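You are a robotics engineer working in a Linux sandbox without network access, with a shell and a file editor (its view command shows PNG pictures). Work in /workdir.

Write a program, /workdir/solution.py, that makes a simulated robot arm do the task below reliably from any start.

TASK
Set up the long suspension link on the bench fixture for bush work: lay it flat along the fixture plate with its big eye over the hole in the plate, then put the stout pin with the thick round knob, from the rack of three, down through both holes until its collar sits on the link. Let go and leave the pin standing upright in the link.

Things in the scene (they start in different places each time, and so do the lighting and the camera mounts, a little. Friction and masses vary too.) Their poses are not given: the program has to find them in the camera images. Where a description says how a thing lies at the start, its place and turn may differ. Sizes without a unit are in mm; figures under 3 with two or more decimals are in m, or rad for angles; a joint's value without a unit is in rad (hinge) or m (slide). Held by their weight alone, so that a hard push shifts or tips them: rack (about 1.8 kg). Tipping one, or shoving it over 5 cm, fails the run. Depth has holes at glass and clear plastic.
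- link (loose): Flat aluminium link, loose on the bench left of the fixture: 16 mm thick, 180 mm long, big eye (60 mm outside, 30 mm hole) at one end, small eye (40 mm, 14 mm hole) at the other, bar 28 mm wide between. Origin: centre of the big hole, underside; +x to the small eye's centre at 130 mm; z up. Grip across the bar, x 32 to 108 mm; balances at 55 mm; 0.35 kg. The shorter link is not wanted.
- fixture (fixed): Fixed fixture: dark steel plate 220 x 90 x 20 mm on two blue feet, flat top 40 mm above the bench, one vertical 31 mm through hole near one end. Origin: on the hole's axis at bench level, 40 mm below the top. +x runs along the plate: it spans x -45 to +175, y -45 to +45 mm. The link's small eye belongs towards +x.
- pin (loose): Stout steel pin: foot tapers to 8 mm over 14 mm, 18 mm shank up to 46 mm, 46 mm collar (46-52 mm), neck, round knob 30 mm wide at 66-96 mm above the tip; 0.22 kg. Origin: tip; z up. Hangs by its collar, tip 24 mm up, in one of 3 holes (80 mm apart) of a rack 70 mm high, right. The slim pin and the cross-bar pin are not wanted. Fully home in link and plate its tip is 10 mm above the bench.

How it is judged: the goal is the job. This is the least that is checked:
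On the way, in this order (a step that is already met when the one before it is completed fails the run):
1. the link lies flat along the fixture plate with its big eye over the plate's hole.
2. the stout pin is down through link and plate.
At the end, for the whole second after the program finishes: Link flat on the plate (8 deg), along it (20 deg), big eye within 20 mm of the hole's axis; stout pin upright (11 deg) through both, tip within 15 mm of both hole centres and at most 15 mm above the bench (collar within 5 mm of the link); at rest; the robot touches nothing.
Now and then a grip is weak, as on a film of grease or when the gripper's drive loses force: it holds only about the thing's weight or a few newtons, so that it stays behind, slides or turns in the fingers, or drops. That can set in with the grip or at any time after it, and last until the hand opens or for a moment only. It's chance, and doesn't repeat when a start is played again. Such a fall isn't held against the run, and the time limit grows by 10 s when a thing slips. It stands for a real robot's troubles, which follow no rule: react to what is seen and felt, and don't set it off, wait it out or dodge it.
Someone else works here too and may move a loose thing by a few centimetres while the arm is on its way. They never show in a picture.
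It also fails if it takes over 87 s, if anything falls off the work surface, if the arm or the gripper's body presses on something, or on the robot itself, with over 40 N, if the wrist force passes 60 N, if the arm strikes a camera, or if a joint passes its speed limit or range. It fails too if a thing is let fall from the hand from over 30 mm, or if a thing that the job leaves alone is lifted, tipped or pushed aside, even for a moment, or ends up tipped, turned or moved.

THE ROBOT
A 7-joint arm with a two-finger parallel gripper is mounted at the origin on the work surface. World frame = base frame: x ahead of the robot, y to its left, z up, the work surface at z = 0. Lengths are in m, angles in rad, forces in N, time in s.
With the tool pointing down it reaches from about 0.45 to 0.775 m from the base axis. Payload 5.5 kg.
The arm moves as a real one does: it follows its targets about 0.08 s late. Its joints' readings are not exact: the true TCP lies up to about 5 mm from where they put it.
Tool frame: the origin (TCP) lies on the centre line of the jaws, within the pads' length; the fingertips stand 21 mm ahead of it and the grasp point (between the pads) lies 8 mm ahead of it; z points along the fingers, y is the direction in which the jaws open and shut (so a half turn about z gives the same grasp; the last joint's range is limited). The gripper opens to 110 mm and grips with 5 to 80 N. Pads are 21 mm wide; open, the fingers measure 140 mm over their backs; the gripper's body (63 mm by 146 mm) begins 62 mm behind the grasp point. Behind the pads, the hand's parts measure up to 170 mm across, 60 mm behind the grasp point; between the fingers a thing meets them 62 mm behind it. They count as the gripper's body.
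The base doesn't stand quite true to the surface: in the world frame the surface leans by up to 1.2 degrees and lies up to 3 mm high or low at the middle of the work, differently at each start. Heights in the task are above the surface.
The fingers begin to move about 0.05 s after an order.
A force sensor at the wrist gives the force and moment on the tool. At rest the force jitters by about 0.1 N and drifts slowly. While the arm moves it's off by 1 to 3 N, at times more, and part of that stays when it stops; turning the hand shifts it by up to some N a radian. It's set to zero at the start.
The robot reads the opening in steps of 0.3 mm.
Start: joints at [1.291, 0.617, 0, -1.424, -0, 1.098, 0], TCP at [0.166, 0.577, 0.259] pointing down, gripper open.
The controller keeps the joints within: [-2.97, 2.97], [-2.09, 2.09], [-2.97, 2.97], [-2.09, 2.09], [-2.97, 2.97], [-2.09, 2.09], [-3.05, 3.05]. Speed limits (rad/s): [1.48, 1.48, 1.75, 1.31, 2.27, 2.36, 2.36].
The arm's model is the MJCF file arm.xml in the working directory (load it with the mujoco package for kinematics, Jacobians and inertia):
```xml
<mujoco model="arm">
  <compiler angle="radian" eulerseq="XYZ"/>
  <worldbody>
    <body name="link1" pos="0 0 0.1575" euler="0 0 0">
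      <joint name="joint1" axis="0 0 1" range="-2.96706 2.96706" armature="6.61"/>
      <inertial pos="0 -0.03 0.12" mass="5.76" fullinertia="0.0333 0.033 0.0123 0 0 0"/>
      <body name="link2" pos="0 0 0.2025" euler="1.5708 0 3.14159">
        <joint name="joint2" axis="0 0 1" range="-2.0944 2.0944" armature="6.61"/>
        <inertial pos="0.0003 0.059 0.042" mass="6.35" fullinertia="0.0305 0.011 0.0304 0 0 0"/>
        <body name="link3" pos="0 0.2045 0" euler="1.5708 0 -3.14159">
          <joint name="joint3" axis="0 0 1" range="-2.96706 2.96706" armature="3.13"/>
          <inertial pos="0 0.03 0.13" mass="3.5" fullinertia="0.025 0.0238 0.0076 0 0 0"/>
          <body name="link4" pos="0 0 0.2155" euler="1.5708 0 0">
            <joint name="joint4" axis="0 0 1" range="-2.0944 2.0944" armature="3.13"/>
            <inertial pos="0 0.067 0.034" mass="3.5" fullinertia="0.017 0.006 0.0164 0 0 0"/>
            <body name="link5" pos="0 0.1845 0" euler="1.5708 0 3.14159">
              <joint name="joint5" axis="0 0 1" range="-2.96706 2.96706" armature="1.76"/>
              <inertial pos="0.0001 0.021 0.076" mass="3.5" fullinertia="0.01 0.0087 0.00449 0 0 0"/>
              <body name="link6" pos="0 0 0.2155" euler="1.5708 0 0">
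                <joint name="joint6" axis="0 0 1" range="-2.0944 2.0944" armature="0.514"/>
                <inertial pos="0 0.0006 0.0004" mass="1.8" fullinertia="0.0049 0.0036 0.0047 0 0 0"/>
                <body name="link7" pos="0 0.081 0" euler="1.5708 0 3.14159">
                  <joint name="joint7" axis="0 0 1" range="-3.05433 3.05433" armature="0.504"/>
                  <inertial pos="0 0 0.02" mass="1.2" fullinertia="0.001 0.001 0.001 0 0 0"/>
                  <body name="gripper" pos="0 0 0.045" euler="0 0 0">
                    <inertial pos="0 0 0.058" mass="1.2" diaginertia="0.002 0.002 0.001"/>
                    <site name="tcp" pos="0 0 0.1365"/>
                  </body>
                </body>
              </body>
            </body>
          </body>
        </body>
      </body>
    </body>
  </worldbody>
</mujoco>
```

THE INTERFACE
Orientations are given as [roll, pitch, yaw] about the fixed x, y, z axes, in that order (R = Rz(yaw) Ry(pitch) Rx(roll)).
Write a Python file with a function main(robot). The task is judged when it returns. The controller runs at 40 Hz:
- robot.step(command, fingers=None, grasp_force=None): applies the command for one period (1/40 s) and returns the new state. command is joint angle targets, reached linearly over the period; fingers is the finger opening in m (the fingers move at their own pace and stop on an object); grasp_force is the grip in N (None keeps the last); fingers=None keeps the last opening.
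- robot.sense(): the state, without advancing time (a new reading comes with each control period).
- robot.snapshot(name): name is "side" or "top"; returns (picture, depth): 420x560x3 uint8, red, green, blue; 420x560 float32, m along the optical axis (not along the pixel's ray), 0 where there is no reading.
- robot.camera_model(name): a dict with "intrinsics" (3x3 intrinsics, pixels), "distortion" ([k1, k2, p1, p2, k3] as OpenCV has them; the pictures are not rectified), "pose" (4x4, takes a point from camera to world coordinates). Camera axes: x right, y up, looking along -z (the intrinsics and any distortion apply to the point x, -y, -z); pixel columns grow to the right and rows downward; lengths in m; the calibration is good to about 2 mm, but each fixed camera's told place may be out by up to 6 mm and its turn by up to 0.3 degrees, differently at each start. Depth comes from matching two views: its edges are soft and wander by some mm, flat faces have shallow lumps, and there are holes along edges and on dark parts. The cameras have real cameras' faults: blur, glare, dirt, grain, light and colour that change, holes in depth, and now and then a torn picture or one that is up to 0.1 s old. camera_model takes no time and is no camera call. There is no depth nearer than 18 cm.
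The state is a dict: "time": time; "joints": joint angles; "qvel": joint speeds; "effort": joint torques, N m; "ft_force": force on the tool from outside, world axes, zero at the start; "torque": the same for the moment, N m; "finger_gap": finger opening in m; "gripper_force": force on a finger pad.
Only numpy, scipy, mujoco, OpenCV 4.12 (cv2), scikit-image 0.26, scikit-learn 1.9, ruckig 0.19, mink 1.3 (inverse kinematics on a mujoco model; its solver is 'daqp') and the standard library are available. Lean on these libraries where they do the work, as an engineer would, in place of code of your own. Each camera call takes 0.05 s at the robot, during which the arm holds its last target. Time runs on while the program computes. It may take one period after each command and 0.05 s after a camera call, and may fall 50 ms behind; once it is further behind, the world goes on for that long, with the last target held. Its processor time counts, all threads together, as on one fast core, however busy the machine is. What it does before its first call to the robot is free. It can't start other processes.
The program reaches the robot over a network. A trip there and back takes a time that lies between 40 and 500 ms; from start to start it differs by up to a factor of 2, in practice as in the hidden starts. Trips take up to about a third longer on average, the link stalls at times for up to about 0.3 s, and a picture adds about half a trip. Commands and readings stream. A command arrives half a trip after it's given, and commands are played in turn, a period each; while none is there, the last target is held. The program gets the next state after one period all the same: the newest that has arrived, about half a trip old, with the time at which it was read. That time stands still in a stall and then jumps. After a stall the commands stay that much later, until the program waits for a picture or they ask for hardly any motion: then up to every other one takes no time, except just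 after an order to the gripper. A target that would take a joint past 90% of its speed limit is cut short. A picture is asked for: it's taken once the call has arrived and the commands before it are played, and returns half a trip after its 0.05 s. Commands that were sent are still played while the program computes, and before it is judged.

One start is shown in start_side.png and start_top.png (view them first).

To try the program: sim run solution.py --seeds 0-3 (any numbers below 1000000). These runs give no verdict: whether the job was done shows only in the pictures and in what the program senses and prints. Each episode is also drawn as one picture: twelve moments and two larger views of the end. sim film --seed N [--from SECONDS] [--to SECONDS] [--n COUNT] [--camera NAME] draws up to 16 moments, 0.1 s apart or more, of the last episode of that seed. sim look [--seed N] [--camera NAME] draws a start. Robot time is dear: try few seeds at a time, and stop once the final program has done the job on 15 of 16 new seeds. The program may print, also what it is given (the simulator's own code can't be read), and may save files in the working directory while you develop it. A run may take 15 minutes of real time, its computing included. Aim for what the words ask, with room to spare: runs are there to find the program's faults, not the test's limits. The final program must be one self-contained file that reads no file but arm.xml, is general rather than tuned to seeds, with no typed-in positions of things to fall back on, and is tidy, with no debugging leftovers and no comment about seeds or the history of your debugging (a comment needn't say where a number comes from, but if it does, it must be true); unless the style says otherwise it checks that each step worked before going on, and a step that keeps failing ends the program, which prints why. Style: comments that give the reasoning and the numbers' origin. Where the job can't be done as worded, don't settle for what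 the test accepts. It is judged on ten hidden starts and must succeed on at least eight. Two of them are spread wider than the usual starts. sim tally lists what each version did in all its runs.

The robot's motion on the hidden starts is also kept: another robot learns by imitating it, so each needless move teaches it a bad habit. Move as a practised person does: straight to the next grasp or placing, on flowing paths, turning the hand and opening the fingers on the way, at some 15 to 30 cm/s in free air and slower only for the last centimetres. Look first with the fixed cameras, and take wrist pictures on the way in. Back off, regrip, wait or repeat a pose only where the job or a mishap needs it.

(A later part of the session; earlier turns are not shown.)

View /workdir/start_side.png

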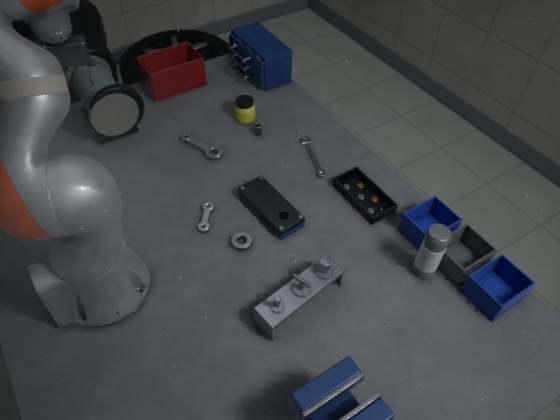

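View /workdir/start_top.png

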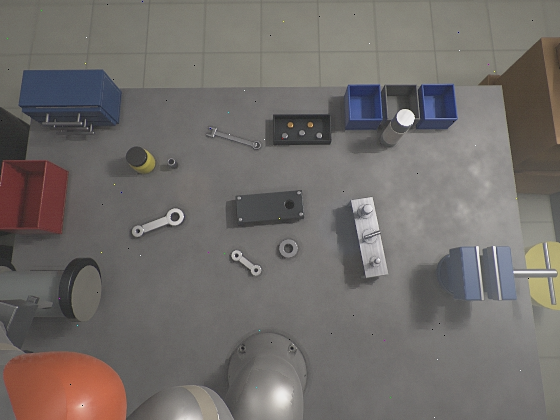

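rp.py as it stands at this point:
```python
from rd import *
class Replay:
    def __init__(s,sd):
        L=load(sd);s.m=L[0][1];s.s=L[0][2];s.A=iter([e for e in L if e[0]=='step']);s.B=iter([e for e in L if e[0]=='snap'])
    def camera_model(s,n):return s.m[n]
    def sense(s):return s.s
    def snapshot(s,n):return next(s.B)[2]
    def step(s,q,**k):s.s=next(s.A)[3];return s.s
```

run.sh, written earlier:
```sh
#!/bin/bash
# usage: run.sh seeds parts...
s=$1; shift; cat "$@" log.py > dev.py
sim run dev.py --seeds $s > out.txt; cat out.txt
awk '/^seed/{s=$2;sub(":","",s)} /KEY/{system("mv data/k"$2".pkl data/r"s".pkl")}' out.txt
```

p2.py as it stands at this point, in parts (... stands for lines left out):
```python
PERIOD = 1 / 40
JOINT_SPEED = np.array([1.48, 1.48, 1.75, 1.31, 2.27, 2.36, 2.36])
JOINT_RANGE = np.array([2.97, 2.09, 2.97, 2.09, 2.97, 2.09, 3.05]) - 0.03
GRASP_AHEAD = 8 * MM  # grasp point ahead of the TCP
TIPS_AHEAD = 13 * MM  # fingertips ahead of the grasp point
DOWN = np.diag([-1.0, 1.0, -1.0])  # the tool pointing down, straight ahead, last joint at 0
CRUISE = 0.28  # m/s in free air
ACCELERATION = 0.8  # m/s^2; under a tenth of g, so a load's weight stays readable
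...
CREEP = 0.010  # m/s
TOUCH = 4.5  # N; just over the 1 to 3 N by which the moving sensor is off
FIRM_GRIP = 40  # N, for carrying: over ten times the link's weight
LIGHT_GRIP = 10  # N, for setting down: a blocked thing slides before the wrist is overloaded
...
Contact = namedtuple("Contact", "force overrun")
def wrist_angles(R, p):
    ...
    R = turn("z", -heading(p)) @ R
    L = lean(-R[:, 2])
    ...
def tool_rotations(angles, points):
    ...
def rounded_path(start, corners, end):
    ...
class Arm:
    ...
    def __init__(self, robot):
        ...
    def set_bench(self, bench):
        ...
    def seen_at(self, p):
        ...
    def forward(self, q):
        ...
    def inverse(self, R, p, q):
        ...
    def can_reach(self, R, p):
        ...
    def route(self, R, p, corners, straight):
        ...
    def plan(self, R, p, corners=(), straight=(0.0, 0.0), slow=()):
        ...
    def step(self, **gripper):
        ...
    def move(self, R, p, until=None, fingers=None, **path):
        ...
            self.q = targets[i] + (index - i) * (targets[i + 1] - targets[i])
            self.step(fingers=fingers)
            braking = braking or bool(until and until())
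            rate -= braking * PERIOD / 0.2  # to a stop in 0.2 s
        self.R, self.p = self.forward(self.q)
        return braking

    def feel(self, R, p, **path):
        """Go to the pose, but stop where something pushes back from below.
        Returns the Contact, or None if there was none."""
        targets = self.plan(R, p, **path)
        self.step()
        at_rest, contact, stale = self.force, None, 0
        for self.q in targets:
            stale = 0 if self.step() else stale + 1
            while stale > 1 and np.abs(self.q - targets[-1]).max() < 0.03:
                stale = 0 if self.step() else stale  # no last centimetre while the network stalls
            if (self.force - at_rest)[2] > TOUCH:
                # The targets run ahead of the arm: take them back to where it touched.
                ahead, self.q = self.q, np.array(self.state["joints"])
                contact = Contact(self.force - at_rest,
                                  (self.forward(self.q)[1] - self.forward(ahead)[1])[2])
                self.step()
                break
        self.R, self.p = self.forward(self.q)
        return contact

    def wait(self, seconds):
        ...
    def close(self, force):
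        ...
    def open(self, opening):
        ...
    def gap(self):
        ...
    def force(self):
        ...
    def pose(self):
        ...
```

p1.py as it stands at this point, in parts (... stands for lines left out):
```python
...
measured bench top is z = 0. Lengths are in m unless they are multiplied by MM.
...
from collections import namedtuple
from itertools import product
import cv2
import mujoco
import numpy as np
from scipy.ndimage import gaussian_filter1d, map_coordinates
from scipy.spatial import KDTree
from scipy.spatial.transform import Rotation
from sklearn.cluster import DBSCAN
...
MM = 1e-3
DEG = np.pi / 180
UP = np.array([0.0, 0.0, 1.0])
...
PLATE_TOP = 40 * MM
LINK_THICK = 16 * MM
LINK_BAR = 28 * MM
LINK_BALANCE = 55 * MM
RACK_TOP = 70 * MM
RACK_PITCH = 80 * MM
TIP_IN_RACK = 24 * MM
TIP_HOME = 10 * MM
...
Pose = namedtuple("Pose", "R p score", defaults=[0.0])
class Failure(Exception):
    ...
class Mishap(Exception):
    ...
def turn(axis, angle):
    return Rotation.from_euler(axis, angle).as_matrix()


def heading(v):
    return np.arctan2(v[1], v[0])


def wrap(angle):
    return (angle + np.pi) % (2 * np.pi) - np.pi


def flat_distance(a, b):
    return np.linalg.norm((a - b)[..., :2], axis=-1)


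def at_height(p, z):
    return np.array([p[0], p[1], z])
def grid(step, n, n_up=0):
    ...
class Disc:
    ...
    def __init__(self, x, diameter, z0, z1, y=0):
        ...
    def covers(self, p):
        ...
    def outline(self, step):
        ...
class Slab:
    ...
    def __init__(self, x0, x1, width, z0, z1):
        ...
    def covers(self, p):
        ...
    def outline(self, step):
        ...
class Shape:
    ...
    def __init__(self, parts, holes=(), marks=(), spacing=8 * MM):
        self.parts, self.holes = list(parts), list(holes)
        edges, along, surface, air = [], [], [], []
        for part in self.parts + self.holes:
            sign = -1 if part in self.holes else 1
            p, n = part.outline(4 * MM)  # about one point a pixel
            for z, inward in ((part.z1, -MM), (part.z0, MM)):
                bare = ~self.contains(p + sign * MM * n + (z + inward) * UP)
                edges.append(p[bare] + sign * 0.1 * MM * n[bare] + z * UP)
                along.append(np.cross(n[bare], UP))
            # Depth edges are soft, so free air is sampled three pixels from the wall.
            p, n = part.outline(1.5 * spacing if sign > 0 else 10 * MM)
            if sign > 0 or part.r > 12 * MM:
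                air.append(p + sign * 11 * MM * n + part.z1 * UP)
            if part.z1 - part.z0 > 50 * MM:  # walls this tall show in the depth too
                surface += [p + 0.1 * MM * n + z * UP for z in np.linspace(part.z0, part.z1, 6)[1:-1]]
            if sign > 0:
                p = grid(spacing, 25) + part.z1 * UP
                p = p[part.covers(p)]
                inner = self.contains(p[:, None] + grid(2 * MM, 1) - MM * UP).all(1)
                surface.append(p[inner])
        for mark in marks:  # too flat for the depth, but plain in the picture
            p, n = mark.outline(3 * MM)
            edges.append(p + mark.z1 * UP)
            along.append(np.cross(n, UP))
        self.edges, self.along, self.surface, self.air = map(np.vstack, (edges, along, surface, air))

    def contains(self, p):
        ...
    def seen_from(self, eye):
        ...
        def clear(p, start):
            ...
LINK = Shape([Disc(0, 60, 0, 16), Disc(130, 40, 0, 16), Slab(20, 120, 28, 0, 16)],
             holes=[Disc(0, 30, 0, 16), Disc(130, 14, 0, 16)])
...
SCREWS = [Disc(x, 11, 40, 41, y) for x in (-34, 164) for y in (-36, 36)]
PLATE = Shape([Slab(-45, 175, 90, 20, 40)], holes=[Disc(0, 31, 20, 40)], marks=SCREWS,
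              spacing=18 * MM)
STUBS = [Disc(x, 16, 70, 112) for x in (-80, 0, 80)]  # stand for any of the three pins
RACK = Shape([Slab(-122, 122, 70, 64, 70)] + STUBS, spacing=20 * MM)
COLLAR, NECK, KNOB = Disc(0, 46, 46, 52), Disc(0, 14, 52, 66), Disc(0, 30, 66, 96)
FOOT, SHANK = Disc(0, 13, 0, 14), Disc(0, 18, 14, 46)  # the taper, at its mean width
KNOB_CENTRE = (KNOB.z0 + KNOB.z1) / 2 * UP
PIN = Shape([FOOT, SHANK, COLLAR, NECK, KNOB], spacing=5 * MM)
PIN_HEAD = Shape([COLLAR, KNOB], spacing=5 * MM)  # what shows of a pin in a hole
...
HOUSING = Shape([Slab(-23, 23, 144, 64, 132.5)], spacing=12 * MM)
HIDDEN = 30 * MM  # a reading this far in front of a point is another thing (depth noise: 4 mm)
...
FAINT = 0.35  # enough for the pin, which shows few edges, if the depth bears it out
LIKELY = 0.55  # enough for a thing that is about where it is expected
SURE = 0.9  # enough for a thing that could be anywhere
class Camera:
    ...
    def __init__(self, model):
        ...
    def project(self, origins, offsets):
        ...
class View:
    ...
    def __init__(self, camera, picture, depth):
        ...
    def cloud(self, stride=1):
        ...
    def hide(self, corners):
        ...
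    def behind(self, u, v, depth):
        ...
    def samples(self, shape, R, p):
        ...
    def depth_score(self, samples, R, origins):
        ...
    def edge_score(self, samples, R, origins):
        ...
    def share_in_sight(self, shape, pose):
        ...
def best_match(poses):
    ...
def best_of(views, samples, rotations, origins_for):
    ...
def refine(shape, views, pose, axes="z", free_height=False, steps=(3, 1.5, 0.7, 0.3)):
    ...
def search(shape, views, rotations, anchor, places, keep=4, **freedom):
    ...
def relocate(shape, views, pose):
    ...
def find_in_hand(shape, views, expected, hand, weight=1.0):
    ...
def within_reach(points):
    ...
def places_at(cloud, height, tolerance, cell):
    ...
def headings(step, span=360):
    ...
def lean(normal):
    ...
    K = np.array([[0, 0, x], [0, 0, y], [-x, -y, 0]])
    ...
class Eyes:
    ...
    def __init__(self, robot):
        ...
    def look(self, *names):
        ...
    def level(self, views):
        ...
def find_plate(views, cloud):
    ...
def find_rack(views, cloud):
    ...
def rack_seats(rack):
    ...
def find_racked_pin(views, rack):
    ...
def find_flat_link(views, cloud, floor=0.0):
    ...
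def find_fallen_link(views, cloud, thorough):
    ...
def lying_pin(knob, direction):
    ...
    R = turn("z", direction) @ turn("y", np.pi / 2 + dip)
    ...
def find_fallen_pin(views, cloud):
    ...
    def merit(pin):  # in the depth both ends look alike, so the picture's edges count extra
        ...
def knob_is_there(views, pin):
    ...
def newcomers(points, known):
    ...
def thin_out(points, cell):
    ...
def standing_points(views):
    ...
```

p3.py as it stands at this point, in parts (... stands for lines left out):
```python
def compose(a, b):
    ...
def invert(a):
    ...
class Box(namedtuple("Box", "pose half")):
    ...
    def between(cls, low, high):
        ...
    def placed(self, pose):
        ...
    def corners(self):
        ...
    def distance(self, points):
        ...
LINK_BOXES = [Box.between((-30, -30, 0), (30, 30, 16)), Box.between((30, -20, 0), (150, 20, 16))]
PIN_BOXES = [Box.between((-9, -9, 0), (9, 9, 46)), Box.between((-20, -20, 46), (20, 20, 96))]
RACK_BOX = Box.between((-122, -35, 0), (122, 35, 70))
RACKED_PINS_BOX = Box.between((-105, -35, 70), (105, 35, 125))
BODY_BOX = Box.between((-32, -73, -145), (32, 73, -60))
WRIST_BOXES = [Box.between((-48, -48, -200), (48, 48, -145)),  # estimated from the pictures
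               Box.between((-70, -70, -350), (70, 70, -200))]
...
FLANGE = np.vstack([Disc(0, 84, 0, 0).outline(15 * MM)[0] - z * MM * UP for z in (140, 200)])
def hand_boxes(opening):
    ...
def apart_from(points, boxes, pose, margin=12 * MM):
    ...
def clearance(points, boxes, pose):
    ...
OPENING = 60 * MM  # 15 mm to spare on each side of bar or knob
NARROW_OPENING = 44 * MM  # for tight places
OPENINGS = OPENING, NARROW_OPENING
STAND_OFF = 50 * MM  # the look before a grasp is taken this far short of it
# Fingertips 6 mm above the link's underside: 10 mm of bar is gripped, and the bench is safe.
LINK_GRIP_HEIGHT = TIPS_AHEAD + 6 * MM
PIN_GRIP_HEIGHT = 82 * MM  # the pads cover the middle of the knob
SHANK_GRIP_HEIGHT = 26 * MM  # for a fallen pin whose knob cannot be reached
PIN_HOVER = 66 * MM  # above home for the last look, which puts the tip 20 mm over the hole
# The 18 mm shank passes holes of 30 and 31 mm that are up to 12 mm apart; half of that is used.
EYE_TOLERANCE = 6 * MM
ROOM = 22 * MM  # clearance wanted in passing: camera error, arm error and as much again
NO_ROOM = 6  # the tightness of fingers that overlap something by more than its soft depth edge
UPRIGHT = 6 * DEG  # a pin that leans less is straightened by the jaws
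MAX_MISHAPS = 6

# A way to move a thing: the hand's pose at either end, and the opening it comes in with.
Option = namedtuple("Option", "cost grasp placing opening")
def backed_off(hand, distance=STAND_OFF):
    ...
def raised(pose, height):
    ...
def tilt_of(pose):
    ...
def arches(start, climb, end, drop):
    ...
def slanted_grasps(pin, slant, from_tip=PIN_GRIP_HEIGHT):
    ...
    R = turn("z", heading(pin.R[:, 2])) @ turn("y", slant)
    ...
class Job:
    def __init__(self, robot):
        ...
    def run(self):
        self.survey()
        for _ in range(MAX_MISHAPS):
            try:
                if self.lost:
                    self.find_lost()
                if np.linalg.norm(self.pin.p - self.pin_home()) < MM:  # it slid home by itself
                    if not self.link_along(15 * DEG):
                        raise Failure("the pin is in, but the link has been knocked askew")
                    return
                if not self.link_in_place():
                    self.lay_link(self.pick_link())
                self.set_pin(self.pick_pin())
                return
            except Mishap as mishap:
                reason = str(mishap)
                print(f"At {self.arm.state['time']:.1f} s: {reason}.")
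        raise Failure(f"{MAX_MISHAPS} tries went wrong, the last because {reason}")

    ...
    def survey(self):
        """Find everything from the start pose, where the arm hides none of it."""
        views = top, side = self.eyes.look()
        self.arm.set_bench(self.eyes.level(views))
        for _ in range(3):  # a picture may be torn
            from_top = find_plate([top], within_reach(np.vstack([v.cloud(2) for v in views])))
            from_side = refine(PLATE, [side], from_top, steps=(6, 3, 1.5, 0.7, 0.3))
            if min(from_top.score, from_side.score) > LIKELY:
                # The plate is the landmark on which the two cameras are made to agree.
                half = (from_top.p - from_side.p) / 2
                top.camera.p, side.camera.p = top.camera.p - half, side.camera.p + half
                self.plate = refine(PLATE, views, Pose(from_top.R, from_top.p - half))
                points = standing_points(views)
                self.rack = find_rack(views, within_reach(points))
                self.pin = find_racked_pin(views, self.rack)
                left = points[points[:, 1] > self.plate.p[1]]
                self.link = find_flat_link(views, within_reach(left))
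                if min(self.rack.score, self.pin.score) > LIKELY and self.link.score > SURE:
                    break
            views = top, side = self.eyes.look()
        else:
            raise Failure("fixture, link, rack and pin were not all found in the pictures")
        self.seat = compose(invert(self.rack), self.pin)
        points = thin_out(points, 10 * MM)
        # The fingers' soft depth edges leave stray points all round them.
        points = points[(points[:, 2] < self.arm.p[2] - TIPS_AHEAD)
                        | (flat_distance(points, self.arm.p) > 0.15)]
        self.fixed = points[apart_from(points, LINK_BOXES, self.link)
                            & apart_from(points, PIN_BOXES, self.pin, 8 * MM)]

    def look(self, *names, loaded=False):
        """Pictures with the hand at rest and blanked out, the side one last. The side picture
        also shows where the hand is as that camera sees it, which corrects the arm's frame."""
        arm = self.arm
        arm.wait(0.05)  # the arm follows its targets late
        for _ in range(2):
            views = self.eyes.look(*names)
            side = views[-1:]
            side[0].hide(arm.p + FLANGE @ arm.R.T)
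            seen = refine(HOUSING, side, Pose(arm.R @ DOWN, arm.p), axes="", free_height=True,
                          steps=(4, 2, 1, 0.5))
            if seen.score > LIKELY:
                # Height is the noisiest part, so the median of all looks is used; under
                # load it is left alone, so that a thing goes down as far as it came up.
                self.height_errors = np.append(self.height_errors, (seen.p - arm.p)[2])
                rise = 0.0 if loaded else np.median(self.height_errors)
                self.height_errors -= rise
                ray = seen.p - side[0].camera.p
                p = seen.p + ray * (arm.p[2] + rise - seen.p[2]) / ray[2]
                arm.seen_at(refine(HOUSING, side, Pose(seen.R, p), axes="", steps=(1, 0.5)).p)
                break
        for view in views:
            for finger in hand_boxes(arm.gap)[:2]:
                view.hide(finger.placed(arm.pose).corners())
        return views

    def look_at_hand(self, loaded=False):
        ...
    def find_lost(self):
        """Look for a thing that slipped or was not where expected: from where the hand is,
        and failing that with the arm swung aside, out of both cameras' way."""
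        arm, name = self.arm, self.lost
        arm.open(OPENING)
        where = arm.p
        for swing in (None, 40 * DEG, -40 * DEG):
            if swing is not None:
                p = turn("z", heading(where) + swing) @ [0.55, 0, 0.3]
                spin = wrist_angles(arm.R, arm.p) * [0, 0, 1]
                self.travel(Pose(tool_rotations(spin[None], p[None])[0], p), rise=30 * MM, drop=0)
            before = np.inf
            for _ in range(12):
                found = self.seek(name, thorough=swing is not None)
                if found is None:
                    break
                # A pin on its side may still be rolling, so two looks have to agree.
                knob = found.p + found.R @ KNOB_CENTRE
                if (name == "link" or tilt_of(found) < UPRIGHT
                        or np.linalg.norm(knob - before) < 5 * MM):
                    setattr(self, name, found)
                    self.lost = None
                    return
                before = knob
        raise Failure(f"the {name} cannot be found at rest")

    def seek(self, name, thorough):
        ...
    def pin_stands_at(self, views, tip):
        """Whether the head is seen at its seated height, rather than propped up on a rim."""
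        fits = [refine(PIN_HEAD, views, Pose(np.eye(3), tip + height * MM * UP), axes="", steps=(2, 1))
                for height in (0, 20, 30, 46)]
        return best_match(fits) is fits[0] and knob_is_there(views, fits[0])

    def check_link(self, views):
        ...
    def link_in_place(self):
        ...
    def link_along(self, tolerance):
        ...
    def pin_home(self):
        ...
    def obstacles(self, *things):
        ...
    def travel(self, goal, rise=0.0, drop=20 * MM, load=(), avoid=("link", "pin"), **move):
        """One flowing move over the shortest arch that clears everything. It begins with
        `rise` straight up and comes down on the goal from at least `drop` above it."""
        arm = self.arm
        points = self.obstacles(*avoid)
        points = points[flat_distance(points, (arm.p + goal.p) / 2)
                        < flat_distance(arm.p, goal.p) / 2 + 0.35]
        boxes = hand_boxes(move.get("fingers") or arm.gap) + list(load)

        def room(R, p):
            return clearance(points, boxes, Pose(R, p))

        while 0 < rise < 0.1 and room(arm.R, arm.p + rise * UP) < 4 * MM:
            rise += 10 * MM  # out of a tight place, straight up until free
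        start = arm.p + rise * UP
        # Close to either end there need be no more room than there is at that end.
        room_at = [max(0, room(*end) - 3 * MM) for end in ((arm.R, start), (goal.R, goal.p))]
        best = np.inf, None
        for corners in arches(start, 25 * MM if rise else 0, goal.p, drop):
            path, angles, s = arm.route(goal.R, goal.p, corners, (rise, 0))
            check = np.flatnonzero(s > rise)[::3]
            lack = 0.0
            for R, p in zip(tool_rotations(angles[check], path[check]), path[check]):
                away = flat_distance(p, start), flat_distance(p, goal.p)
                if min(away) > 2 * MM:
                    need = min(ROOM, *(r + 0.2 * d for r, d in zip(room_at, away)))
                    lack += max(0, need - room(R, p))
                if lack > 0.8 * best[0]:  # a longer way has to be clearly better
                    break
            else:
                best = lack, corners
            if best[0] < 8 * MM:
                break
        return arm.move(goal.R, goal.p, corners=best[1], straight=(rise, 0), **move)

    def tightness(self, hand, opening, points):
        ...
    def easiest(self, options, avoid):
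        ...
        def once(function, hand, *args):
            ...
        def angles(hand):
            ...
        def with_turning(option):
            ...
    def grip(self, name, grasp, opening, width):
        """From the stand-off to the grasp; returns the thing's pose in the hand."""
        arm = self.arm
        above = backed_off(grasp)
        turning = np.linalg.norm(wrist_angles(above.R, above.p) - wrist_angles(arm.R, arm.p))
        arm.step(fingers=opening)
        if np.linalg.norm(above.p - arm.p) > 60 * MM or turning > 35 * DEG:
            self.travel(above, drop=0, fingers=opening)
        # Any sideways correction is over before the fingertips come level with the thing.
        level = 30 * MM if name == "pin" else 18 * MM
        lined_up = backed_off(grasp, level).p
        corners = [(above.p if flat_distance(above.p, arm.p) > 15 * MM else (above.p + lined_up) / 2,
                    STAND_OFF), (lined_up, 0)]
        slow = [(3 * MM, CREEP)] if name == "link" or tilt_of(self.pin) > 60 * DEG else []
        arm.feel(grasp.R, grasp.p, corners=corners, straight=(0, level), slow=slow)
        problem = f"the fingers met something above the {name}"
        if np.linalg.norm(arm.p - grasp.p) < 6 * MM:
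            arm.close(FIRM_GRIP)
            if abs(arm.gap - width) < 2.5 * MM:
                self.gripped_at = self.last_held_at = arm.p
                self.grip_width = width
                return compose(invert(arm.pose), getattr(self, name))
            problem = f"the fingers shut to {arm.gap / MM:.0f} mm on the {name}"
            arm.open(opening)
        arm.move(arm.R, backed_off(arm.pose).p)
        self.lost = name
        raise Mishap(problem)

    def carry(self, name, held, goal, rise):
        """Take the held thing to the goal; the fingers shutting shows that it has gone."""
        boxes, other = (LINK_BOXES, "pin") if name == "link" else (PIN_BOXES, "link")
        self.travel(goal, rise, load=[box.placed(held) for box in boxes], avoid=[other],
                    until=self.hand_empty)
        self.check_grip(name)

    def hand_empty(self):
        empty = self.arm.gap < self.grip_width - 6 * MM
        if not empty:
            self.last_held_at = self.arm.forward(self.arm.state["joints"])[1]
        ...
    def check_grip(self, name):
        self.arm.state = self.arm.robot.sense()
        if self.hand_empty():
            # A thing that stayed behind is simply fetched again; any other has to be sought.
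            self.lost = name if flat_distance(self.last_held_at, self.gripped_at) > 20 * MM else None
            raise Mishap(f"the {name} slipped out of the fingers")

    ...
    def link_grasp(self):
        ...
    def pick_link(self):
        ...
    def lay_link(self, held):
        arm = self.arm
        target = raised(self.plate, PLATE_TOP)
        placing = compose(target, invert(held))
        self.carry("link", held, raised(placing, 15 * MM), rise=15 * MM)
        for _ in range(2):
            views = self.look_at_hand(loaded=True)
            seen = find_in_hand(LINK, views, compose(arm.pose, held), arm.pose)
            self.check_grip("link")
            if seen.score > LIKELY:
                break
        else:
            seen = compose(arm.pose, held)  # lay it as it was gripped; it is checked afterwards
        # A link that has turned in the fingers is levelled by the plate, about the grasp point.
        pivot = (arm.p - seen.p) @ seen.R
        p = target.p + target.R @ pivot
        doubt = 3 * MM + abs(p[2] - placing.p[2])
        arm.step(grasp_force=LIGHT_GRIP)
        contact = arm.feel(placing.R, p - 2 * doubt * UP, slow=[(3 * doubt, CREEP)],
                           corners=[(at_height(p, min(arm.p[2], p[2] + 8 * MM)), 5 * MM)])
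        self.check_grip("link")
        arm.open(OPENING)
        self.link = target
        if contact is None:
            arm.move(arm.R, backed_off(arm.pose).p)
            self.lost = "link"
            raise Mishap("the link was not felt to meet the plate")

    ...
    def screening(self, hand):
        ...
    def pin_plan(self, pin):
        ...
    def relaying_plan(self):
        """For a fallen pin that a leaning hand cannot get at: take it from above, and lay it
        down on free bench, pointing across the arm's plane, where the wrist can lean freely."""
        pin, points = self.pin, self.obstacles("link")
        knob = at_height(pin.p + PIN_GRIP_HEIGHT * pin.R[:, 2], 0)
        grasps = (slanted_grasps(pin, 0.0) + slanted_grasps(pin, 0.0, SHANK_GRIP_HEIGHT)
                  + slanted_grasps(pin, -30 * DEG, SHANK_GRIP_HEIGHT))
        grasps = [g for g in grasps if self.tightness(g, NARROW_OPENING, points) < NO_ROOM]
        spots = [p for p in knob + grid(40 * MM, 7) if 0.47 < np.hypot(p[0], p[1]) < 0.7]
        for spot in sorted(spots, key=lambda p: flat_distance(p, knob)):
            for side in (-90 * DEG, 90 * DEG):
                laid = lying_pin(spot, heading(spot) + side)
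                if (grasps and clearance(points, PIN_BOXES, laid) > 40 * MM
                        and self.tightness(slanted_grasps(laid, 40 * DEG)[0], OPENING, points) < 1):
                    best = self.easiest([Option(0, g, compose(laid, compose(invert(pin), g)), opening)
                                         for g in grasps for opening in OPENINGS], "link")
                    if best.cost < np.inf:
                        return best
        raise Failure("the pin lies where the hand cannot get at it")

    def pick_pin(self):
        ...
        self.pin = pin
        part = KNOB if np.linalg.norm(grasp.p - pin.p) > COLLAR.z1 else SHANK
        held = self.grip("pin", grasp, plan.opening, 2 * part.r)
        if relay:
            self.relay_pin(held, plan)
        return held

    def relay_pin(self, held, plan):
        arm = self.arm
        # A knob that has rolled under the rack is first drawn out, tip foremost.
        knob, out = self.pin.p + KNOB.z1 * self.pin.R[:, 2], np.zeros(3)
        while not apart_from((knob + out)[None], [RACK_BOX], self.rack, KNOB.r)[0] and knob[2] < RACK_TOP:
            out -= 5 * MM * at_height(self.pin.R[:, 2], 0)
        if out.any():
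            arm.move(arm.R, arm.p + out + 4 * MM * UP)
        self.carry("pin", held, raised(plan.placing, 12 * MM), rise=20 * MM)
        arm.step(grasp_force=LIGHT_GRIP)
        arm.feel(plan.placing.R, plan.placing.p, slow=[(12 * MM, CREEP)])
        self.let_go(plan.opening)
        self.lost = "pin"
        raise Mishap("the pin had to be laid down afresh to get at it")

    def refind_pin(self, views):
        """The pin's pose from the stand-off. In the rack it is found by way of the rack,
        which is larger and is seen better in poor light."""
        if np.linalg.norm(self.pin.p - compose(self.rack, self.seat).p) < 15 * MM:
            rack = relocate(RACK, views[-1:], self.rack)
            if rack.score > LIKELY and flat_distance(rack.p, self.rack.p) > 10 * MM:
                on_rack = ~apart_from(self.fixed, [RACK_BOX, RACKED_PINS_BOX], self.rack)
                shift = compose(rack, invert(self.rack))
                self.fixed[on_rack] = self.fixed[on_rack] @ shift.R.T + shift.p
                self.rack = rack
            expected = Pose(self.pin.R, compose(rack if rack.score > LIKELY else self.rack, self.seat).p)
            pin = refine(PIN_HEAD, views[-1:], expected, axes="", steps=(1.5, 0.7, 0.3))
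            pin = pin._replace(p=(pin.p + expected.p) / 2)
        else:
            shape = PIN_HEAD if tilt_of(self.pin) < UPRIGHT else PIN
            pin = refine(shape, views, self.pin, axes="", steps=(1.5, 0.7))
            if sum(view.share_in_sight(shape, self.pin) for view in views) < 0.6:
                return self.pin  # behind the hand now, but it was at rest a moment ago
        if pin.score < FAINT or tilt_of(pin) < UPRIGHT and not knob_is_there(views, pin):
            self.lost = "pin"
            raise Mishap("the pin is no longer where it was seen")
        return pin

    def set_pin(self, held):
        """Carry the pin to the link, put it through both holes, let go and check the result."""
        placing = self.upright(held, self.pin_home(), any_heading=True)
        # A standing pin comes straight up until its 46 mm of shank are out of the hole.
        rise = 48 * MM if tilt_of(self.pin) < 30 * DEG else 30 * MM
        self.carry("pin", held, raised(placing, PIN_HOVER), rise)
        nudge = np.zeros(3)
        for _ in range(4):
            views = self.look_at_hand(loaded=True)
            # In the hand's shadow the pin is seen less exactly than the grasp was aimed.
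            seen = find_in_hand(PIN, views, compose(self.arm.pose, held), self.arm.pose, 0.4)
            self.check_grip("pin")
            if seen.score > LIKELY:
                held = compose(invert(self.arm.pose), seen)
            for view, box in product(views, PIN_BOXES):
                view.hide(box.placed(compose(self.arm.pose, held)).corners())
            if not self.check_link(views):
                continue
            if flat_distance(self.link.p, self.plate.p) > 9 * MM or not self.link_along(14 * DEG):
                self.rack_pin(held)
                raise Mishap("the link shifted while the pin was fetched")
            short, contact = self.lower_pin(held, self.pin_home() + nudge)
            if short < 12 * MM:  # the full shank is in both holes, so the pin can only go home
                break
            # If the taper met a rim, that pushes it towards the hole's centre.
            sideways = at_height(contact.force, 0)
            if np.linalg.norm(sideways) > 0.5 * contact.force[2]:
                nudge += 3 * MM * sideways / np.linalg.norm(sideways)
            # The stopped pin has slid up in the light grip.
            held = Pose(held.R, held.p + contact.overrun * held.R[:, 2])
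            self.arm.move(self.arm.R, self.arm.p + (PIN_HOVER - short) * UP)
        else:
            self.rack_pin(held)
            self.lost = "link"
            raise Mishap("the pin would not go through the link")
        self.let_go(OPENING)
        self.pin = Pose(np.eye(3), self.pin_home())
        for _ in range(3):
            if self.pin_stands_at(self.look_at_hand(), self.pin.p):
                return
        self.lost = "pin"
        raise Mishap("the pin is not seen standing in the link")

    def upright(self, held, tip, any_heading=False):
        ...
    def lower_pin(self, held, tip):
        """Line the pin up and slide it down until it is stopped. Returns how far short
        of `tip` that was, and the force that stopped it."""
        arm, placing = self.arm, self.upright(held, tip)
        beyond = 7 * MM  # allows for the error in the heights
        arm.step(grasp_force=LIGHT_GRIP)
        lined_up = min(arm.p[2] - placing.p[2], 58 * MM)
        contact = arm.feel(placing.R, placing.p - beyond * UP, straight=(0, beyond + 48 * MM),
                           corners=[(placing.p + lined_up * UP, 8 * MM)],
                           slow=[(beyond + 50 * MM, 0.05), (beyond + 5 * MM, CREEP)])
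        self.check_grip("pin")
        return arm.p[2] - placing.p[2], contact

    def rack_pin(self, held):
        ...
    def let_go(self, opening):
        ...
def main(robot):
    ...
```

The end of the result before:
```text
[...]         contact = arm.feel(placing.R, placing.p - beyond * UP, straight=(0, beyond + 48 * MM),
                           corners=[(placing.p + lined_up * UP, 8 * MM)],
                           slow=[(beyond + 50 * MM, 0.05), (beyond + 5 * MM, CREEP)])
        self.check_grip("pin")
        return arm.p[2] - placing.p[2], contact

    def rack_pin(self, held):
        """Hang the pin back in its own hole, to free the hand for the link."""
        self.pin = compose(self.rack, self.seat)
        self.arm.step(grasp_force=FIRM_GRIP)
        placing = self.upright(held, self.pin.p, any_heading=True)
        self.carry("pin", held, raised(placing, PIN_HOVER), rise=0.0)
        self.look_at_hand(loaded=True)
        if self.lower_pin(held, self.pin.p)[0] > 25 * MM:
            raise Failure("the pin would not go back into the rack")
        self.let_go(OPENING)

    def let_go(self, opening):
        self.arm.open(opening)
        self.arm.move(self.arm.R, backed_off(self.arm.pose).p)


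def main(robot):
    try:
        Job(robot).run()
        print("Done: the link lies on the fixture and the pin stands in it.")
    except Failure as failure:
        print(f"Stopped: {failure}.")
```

```bash
cd /workdir; python - <<'E'
def rep(s,a,b):
    assert a in s,a
    return s.replace(a,b)
s=open('p2.py').read()
s=rep(s,"def feel(self, R, p, **path):","def feel(self, R, p, until=None, **path):")
s=rep(s,'''from below.
        Returns the Contact, or None if there was none."""''','''from below or until() is true.
        Returns the Contact, or None if it went all the way."""''')
s=rep(s,"[2] > TOUCH:","[2] > TOUCH or until and until():")
open('p2.py','w').write(s)
s=open('p1.py').read()
s=rep(s,'''def wrap(angle):
    return (angle + np.pi) % (2 * np.pi) - np.pi


''','')
s=rep(s,"                surface += [p + 0.1 * MM * n + z * UP for z in np.linspace(part.z0, part.z1, 6)[1:-1]]","                levels = np.linspace(part.z0, part.z1, 6)[1:-1]\n                surface += [p + 0.1 * MM * n + z * UP for z in levels]")
s=rep(s,"        self.edges, self.along, self.surface, self.air = map(np.vstack, (edges, along, surface, air))","        self.edges, self.along = np.vstack(edges), np.vstack(along)\n        self.surface, self.air = np.vstack(surface), np.vstack(air)")
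open('p1.py','w').write(s)
s=open('p3.py').read()
s=rep(s,'''        # A standing pin comes straight up until its 46 mm of shank are out of the hole.
        rise = 48 * MM if''','''        # A standing pin comes straight up by its 46 mm of shank and by as much as it
        # can slide in the pads unnoticed, so that it never drags the rack sideways.
        rise = 68 * MM if''')
s=rep(s,'''        arm.step(grasp_force=LIGHT_GRIP)
        lined_up = min''','''        lined_up = min''')
s=rep(s,'''        arm.step(grasp_force=LIGHT_GRIP)
        contact = arm.feel(placing.R, p - 2 * doubt * UP, slow=[(3 * doubt, CREEP)],
''','''        contact = arm.feel(placing.R, p - 2 * doubt * UP, self.hand_empty,
                           slow=[(3 * doubt, CREEP)],
''')
s=rep(s,'''        arm.step(grasp_force=LIGHT_GRIP)
        arm.feel(plan.placing.R, plan.placing.p,''','''        arm.feel(plan.placing.R, plan.placing.p, self.hand_empty,''')
s=rep(s,'''placing.p - beyond * UP, straight=(0, beyond + 48 * MM),
''','''placing.p - beyond * UP, self.hand_empty,
                           straight=(0, beyond + 48 * MM),
''')
s=rep(s,'''        """Take the held thing to the goal; the fingers shutting shows that it has gone."""''','''        """Take the held thing to the goal and ease the grip there, ready to set it down."""''')
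s=rep(s,'''        self.check_grip(name)

    def hand_empty(self):
''','''        self.check_grip(name)
        self.arm.step(grasp_force=LIGHT_GRIP)

    def hand_empty(self):
        """The fingers shutting shows that the thing has gone."""
''')
s=rep(s,"and the force that stopped it","and the Contact that stopped it")
s=rep(s,'''        best = np.inf, None
''','''        drop = min(drop, 0.2 * flat_distance(start, goal.p))  # no hop for a short step
        best = np.inf, None
''')
s=rep(s,"from at least `drop` above it","from `drop` or more above it")
s=rep(s,'''12 mm apart; half of that is used.
EYE_TOLERANCE = 6 * MM''','''12 mm apart; at 8 it still has play.
EYE_TOLERANCE = 8 * MM''')
s=rep(s,"            if flat_distance(self.link.p, self.plate.p) > 9 * MM or","            # With the pin already in hand, the link is laid again only if it has to be.\n            if flat_distance(self.link.p, self.plate.p) > 10 * MM or")
s=rep(s,'''has been knocked askew")
''','''has been knocked askew")
                    if not apart_from(self.arm.p[None], PIN_BOXES, self.pin, 20 * MM)[0]:
                        self.let_go(OPENING)
''')
s=rep(s,'''                left = points[points[:, 1] > self.plate.p[1]]
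                self.link = find_flat_link(views, within_reach(left))
''','''                left = within_reach(points[points[:, 1] > self.plate.p[1]])
                self.link = find_flat_link(views, left)
                if self.link.score < SURE:  # one camera may be dazzled or in the dark
                    self.link = best_match(find_flat_link([view], left) for view in views)
''')
s=rep(s,"steps=(4, 2, 1, 0.5))\n            if seen","steps=(4, 3, 1.5, 0.6))\n            if seen")
s=rep(s,'''        fits = [refine(PIN_HEAD, views, Pose(np.eye(3), tip + height * MM * UP), axes="", steps=(2, 1))''','''        seated = Pose(np.eye(3), tip)
        fits = [refine(PIN_HEAD, views, raised(seated, height * MM), axes="", steps=(2, 1))''')
s=rep(s,'''        corners = [(above.p if flat_distance(above.p, arm.p) > 15 * MM else (above.p + lined_up) / 2,
                    STAND_OFF), (lined_up, 0)]
''','''        bend = above.p if flat_distance(above.p, arm.p) > 15 * MM else (above.p + lined_up) / 2
        corners = [(bend, STAND_OFF), (lined_up, 0)]
        # Fingertips that end close to the bench feel their way over the last 3 mm.
''')
s=rep(s,"            self.lost = name if flat_distance(self.last_held_at, self.gripped_at) > 20 * MM else None","            if flat_distance(self.last_held_at, self.gripped_at) > 20 * MM:\n                self.lost = name")
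s=rep(s,'''                    best = self.easiest([Option(0, g, compose(laid, compose(invert(pin), g)), opening)''','''                    shift = compose(laid, invert(pin))
                    best = self.easiest([Option(0, g, compose(shift, g), opening)''')
s=rep(s,"        while not apart_from((knob + out)[None], [RACK_BOX], self.rack, KNOB.r)[0] and knob[2] < RACK_TOP:","        rack = RACK_BOX.placed(self.rack)\n        while knob[2] < RACK_TOP and rack.distance((knob + out)[None])[0] < KNOB.r:")
s=rep(s,'''            if rack.score > LIKELY and flat_distance(rack.p, self.rack.p) > 10 * MM:''','''            if rack.score < LIKELY:
                rack = self.rack
            if flat_distance(rack.p, self.rack.p) > 10 * MM:  # moved, and so is the obstacle''')
s=rep(s,"compose(rack if rack.score > LIKELY else self.rack, self.seat)","compose(rack, self.seat)")
s=rep(s,'''    def relay_pin(self, held, plan):
''','''    def relay_pin(self, held, plan):
        """Lay the pin down as planned; the Mishap at the end has it sought and fetched anew."""
''')
s=rep(s,"ROOM = 22 * MM  # clearance wanted in passing: camera error, arm error and as much again","ROOM = 22 * MM  # clearance wanted in passing: twice the camera's 6 mm and the arm's 5 mm of error")
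s=rep(s,'''@ [0.55, 0, 0.3]''','''@ [0.55, 0, 0.3]  # mid-reach, well up''')
open('p3.py','w').write(s)
E
cat p1.py p2.py p3.py > m.py; cat > t14.py <<'E'
from rp import *
import m,sys
from m import *
f=m.find_racked_pin
def g(V,r):
    P=np.vstack([v.cloud() for v in V]);P=P[(P[:,2]>.1)&(P[:,2]<.135)]
    o=[refine(PIN_HEAD,V,Pose(np.eye(3),x),axes='',steps=(1.5,.7,.3)) for x in rack_seats(r)]
    print(sd,sorted([(int(q.score*100),int((flat_distance(P,q.p)<.018).sum())) for q in o])[::-1]);return f(V,r)
m.find_racked_pin=g
for sd in range(int(sys.argv[1]),int(sys.argv[2])+1):Job(Replay(sd)).survey()
E
python t14.py 0 11; ./run.sh 100-107 p1.py p2.py p3.py dbg.py | grep -vE "KEY|feel None|seen_at|arch|printed"
```

```text
0 [(92, 176), (59, 18), (50, 69)]
1 [(94, 177), (61, 48), (50, 72)]
2 [(92, 151), (40, 36), (39, 46)]
3 [(94, 137), (58, 62), (44, 26)]
4 [(82, 163), (49, 32), (46, 78)]
5 [(82, 134), (63, 22), (50, 63)]
6 [(87, 205), (51, 33), (48, 66)]
7 [(78, 164), (38, 78), (33, 20)]
8 [(96, 172), (54, 34), (51, 74)]
9 [(77, 185), (49, 46), (40, 121)]
10 [(87, 174), (52, 67), (52, 21)]
11 [(100, 211), (43, 94), (43, 40)]
seed 100: ran (18.44 s, 0.54 s of it while the program computed)
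  peaks (forces smoothed over 0.04 s; joint_speed as a share of its limit): {'wrist_N': 22.39, 'joint_speed': 0.38}
    0.6 survey [ 561.8 -169.     0. ] yaw 77 tilt 0 s=1.29 | [611.7 308.8   0. ] yaw 143 tilt 0 s=1.23 | [ 443.5 -294.     0. ] yaw 156 tilt 0 s=1.27 | [-0.3  3.1 24. ] yaw -156 tilt 0 s=0.86
    3.6 relocate link [-1.  -1.2  0. ] yaw 0 tilt 0 s=1.09
    7.8 find_in_hand [-1.5  1.1  0. ] yaw 77 tilt 0 s=1.31
    8.7 feel [-4.3  0.8 17.9] left [-0.1  0.   4.6]
    11.0 relocate link [ 1.5 -2.1  0. ] yaw -0 tilt 0 s=1.78
    11.0 relocate rack [ 2.7 -4.2  0. ] yaw 1 tilt 0 s=1.22
    11.0 refind_pin [ 2.4 -2.   0. ] yaw 0 tilt 0 s=1.01
    14.0 find_in_hand [1.  0.8 0. ] yaw 20 tilt 0 s=0.82
    14.0 relocate link [-1.9  0.5  0. ] yaw 1 tilt 0 s=1.25
    15.8 feel [-3.4  1.  16. ] left [-0.1  0.   7.5]
    17.1 pin_stands_at True
    Done: the link lies on the fixture and the pin stands in it.
seed 101: ran (19.05 s, 0.48 s of it while the program computed)
  peaks (forces smoothed over 0.04 s; joint_speed as a share of its limit): {'wrist_N': 20.8, 'joint_speed': 0.41}
    0.5 survey [531.7 -55.2   0. ] yaw 92 tilt 0 s=1.60 | [612.9 201.8   0. ] yaw 125 tilt 0 s=1.37 | [ 433.1 -429.3    0. ] yaw 10 tilt 0 s=1.43 | [78.   0.7 24. ] yaw -10 tilt 0 s=0.97
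    3.7 relocate link [-0.   0.3  0. ] yaw 1 tilt 0 s=1.15
    7.2 find_in_hand [-1.5 -1.2 -0. ] yaw 92 tilt 0 s=1.29
    8.1 feel [-0.1 -0.1  4.8] left [-0.1 -0.   5. ]
    11.0 relocate link [1.1 1.1 0. ] yaw -1 tilt 0 s=1.61
    11.0 relocate rack [0.  0.7 0. ] yaw -0 tilt 0 s=1.47
    11.0 refind_pin [0.3 0.6 0. ] yaw 0 tilt 0 s=1.02
    14.6 find_in_hand [1.5 0.4 0. ] yaw 20 tilt 0 s=0.78
    14.6 relocate link [-0.2 -3.   0. ] yaw 1 tilt 0 s=1.39
    16.6 feel [-1.  -1.  11.5] left [-0.  -0.   6.8]
    17.7 pin_stands_at True
    Done: the link lies on the fixture and the pin stands in it.
seed 102: ran (18.79 s, 0.42 s of it while the program computed)
  peaks (forces smoothed over 0.04 s; joint_speed as a share of its limit): {'wrist_N': 21.49, 'joint_speed': 0.41}; upsets: ['link was moved 26 mm at 2.0 s']
    0.5 survey [ 630.8 -173.8    0. ] yaw 84 tilt 0 s=1.60 | [474.6 353.9   0. ] yaw 59 tilt 0 s=1.41 | [ 449.7 -368.     0. ] yaw 166 tilt 0 s=1.43 | [-79.4   0.   24. ] yaw -166 tilt 0 s=0.89
    3.3 relocate link [-25.2   6.3   0. ] yaw 2 tilt 0 s=1.07
    7.9 find_in_hand [ 0.4  3.8 -0. ] yaw 84 tilt 0 s=1.43
    8.8 feel [-2.  -0.1 11.4] left [-0.1  0.   5.4]
    11.2 relocate link [0.5 1.6 0. ] yaw -1 tilt 0 s=1.42
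    11.3 relocate rack [-0.8 -1.2  0. ] yaw -1 tilt 0 s=1.43
    11.3 refind_pin [-0.7 -2.8  0. ] yaw 0 tilt 0 s=1.28
    14.5 find_in_hand [ 0.6 -0.3  0. ] yaw 20 tilt 0 s=0.93
    14.5 relocate link [-1.1 -1.5  0. ] yaw -0 tilt 0 s=1.40
    16.3 feel [-3.1  1.  13.4] left [-0.1  0.   6.9]
    17.4 pin_stands_at True
    Done: the link lies on the fixture and the pin stands in it.
seed 103: ran (18.07 s, 0.55 s of it while the program computed)
  peaks (forces smoothed over 0.04 s; joint_speed as a share of its limit): {'wrist_N': 20.81, 'joint_speed': 0.7}; upsets: ['link was moved 18 mm at 1.8 s']
    0.5 survey [ 505.4 -107.7    0. ] yaw 101 tilt 0 s=1.69 | [418.4 447.5   0. ] yaw -12 tilt 0 s=1.35 | [ 443.4 -266.5    0. ] yaw 25 tilt 0 s=1.47 | [77.  -3.8 24. ] yaw -25 tilt 0 s=0.94
    3.2 relocate link [  0.6 -18.4   0. ] yaw 0 tilt 0 s=1.03
    7.8 find_in_hand [-3.   4.5  0. ] yaw 101 tilt 0 s=1.58
    8.5 feel [-1.4 -0.7  8.9] left [-0.1 -0.   6.8]
    10.6 relocate link [2.1 0.1 0. ] yaw -0 tilt 0 s=1.75
    10.6 relocate rack [-1.8 -1.5  0. ] yaw -0 tilt 0 s=1.26
    10.6 refind_pin [0.1 0.1 0. ] yaw 0 tilt 0 s=0.88
    13.4 find_in_hand [-0.2  1.8  0. ] yaw -0 tilt 0 s=0.84
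    13.4 relocate link [-0.1 -1.5  0. ] yaw 0 tilt 0 s=1.59
    15.5 feel [-2.2  0.2  6.6] left [-0.1  0.   6.2]
    16.7 pin_stands_at True
    Done: the link lies on the fixture and the pin stands in it.
seed 104: ran (17.26 s, 0.5 s of it while the program computed)
  peaks (forces smoothed over 0.04 s; joint_speed as a share of its limit): {'wrist_N': 19.4, 'joint_speed': 0.45}
    0.5 survey [543.9 -84.    0. ] yaw 79 tilt 0 s=1.70 | [596.9 219.6   0. ] yaw 146 tilt 0 s=1.41 | [ 568.7 -354.3    0. ] yaw 169 tilt 0 s=1.39 | [ 2.6 -0.7 24. ] yaw -169 tilt 0 s=0.94
    3.6 relocate link [-0.5 -0.2  0. ] yaw -0 tilt 0 s=1.18
    6.9 find_in_hand [-3.7 -1.8  0. ] yaw 79 tilt 0 s=1.60
    7.4 feel [-4.5  1.1 22.5] left [-0.4  0.3 12. ]
    9.9 relocate link [1.9 0.7 0. ] yaw -0 tilt 0 s=1.63
    10.0 relocate rack [-1.5  0.3  0. ] yaw -0 tilt 0 s=1.45
    10.0 refind_pin [-2.2 -0.8  0. ] yaw 0 tilt 0 s=1.10
    13.2 find_in_hand [ 0.  -0.6  0. ] yaw 20 tilt 0 s=1.11
    13.2 relocate link [-3.  -0.5  0. ] yaw -1 tilt 0 s=1.38
    14.8 feel [-2.2  0.7 10.1] left [-0.1  0.   9.7]
    15.9 pin_stands_at True
    Done: the link lies on the fixture and the pin stands in it.
seed 105: ran (19.47 s, 0.5 s of it while the program computed)
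  peaks (forces smoothed over 0.04 s; joint_speed as a share of its limit): {'wrist_N': 19.49, 'joint_speed': 0.46}; upsets: ['link was moved 29 mm at 2.6 s']
    0.5 survey [ 653.6 -148.4    0. ] yaw 90 tilt 0 s=1.45 | [585.5 256.6   0. ] yaw 62 tilt 0 s=1.37 | [ 575.4 -396.     0. ] yaw 22 tilt 0 s=1.08 | [-77.4  -1.5  24. ] yaw -22 tilt 0 s=0.78
    3.7 relocate link [20.6 18.4  0. ] yaw -2 tilt 0 s=1.17
    8.0 find_in_hand [-1.1 -3.4  0. ] yaw 90 tilt 0 s=1.29
    8.8 feel [-1.4 -0.   5.6] left [-0.1  0.   6.2]
    11.7 relocate link [ 1.  -1.5  0. ] yaw 0 tilt 0 s=1.60
    11.8 relocate rack [0.7 1.1 0. ] yaw 1 tilt 0 s=1.39
    11.8 refind_pin [-0.4  1.6  0. ] yaw 0 tilt 0 s=0.69
    15.1 find_in_hand [-0.6  0.4  0. ] yaw 20 tilt 0 s=0.84
    15.1 relocate link [-1.   1.9  0. ] yaw -0 tilt 0 s=1.05
    17.0 feel [-1.1 -0.3  6.1] left [-0.1  0.   6.3]
    18.1 pin_stands_at True
    Done: the link lies on the fixture and the pin stands in it.
seed 106: ran (18.96 s, 0.41 s of it while the program computed)
  peaks (forces smoothed over 0.04 s; joint_speed as a share of its limit): {'wrist_N': 17.2, 'joint_speed': 0.55}
    0.6 survey [ 658.  -196.7    0. ] yaw 89 tilt 0 s=1.63 | [514.2 279.7   0. ] yaw 43 tilt 0 s=1.10 | [ 474.4 -343.3    0. ] yaw 10 tilt 0 s=1.38 | [-77.4  -0.5  24. ] yaw -10 tilt 0 s=0.94
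    3.9 relocate link [0. 0. 0.] yaw 0 tilt 0 s=1.09
    8.0 find_in_hand [-0.4 -4.1  0. ] yaw 89 tilt 0 s=1.28
    8.8 feel [-1.3 -0.   5.3] left [-0.1  0.   5.5]
    11.5 relocate link [2.3 2.3 0. ] yaw 0 tilt 0 s=1.72
    11.6 relocate rack [ 1.2 -0.3  0. ] yaw -0 tilt 0 s=1.33
    11.6 refind_pin [ 0.2  0.2 -0. ] yaw 0 tilt 0 s=1.11
    15.1 find_in_hand [-0.6  0.3  0. ] yaw 20 tilt 0 s=1.03
    15.1 relocate link [-3.  -1.7  0. ] yaw -1 tilt 0 s=1.41
    16.5 feel [-0.9 -0.3  4.7] left [-0.1  0.  13.6]
    17.6 pin_stands_at True
    Done: the link lies on the fixture and the pin stands in it.
seed 107: ran (18.28 s, 0.41 s of it while the program computed)
  peaks (forces smoothed over 0.04 s; joint_speed as a share of its limit): {'wrist_N': 20.36, 'joint_speed': 0.7}
    0.5 survey [ 570.3 -101.5    0. ] yaw 97 tilt 0 s=1.67 | [631.3 269.4   0. ] yaw -122 tilt 0 s=1.35 | [ 492.4 -300.3    0. ] yaw 16 tilt 0 s=1.32 | [-81.6   2.8  24. ] yaw -16 tilt 0 s=0.91
    3.6 relocate link [-2.6  0.4  0. ] yaw 1 tilt 0 s=1.09
    7.3 find_in_hand [-1.8  6.   0. ] yaw 97 tilt 0 s=1.06
    8.3 feel [-2.4 -0.8  8.3] left [-0.  -0.   4.4]
    10.8 relocate link [4.2 0.  0. ] yaw -0 tilt 0 s=1.88
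    10.8 relocate rack [-3.2 -1.8  0. ] yaw 0 tilt 0 s=1.29
    10.8 refind_pin [-1.3 -2.   0. ] yaw 0 tilt 0 s=1.01
    14.0 find_in_hand [-1.3 -0.4  0. ] yaw 20 tilt 0 s=0.79
    14.0 relocate link [-3.8 -2.5  0. ] yaw -1 tilt 0 s=1.45
    15.9 feel [-3.9  1.  16.2] left [-0. -0.  8.]
    16.9 pin_stands_at True
    Done: the link lies on the fixture and the pin stands in it.
seed 100 drawn, picture: /workdir/pics/film_52_100.png
seed 101 drawn, picture: /workdir/pics/film_52_101.png
seed 102 drawn, picture: /workdir/pics/film_52_102.png
seed 103 drawn, picture: /workdir/pics/film_52_103.png
seed 104 drawn, picture: /workdir/pics/film_52_104.png
seed 105 drawn, picture: /workdir/pics/film_52_105.png
seed 106 drawn, picture: /workdir/pics/film_52_106.png
seed 107 drawn, picture: /workdir/pics/film_52_107.png
8 run
```

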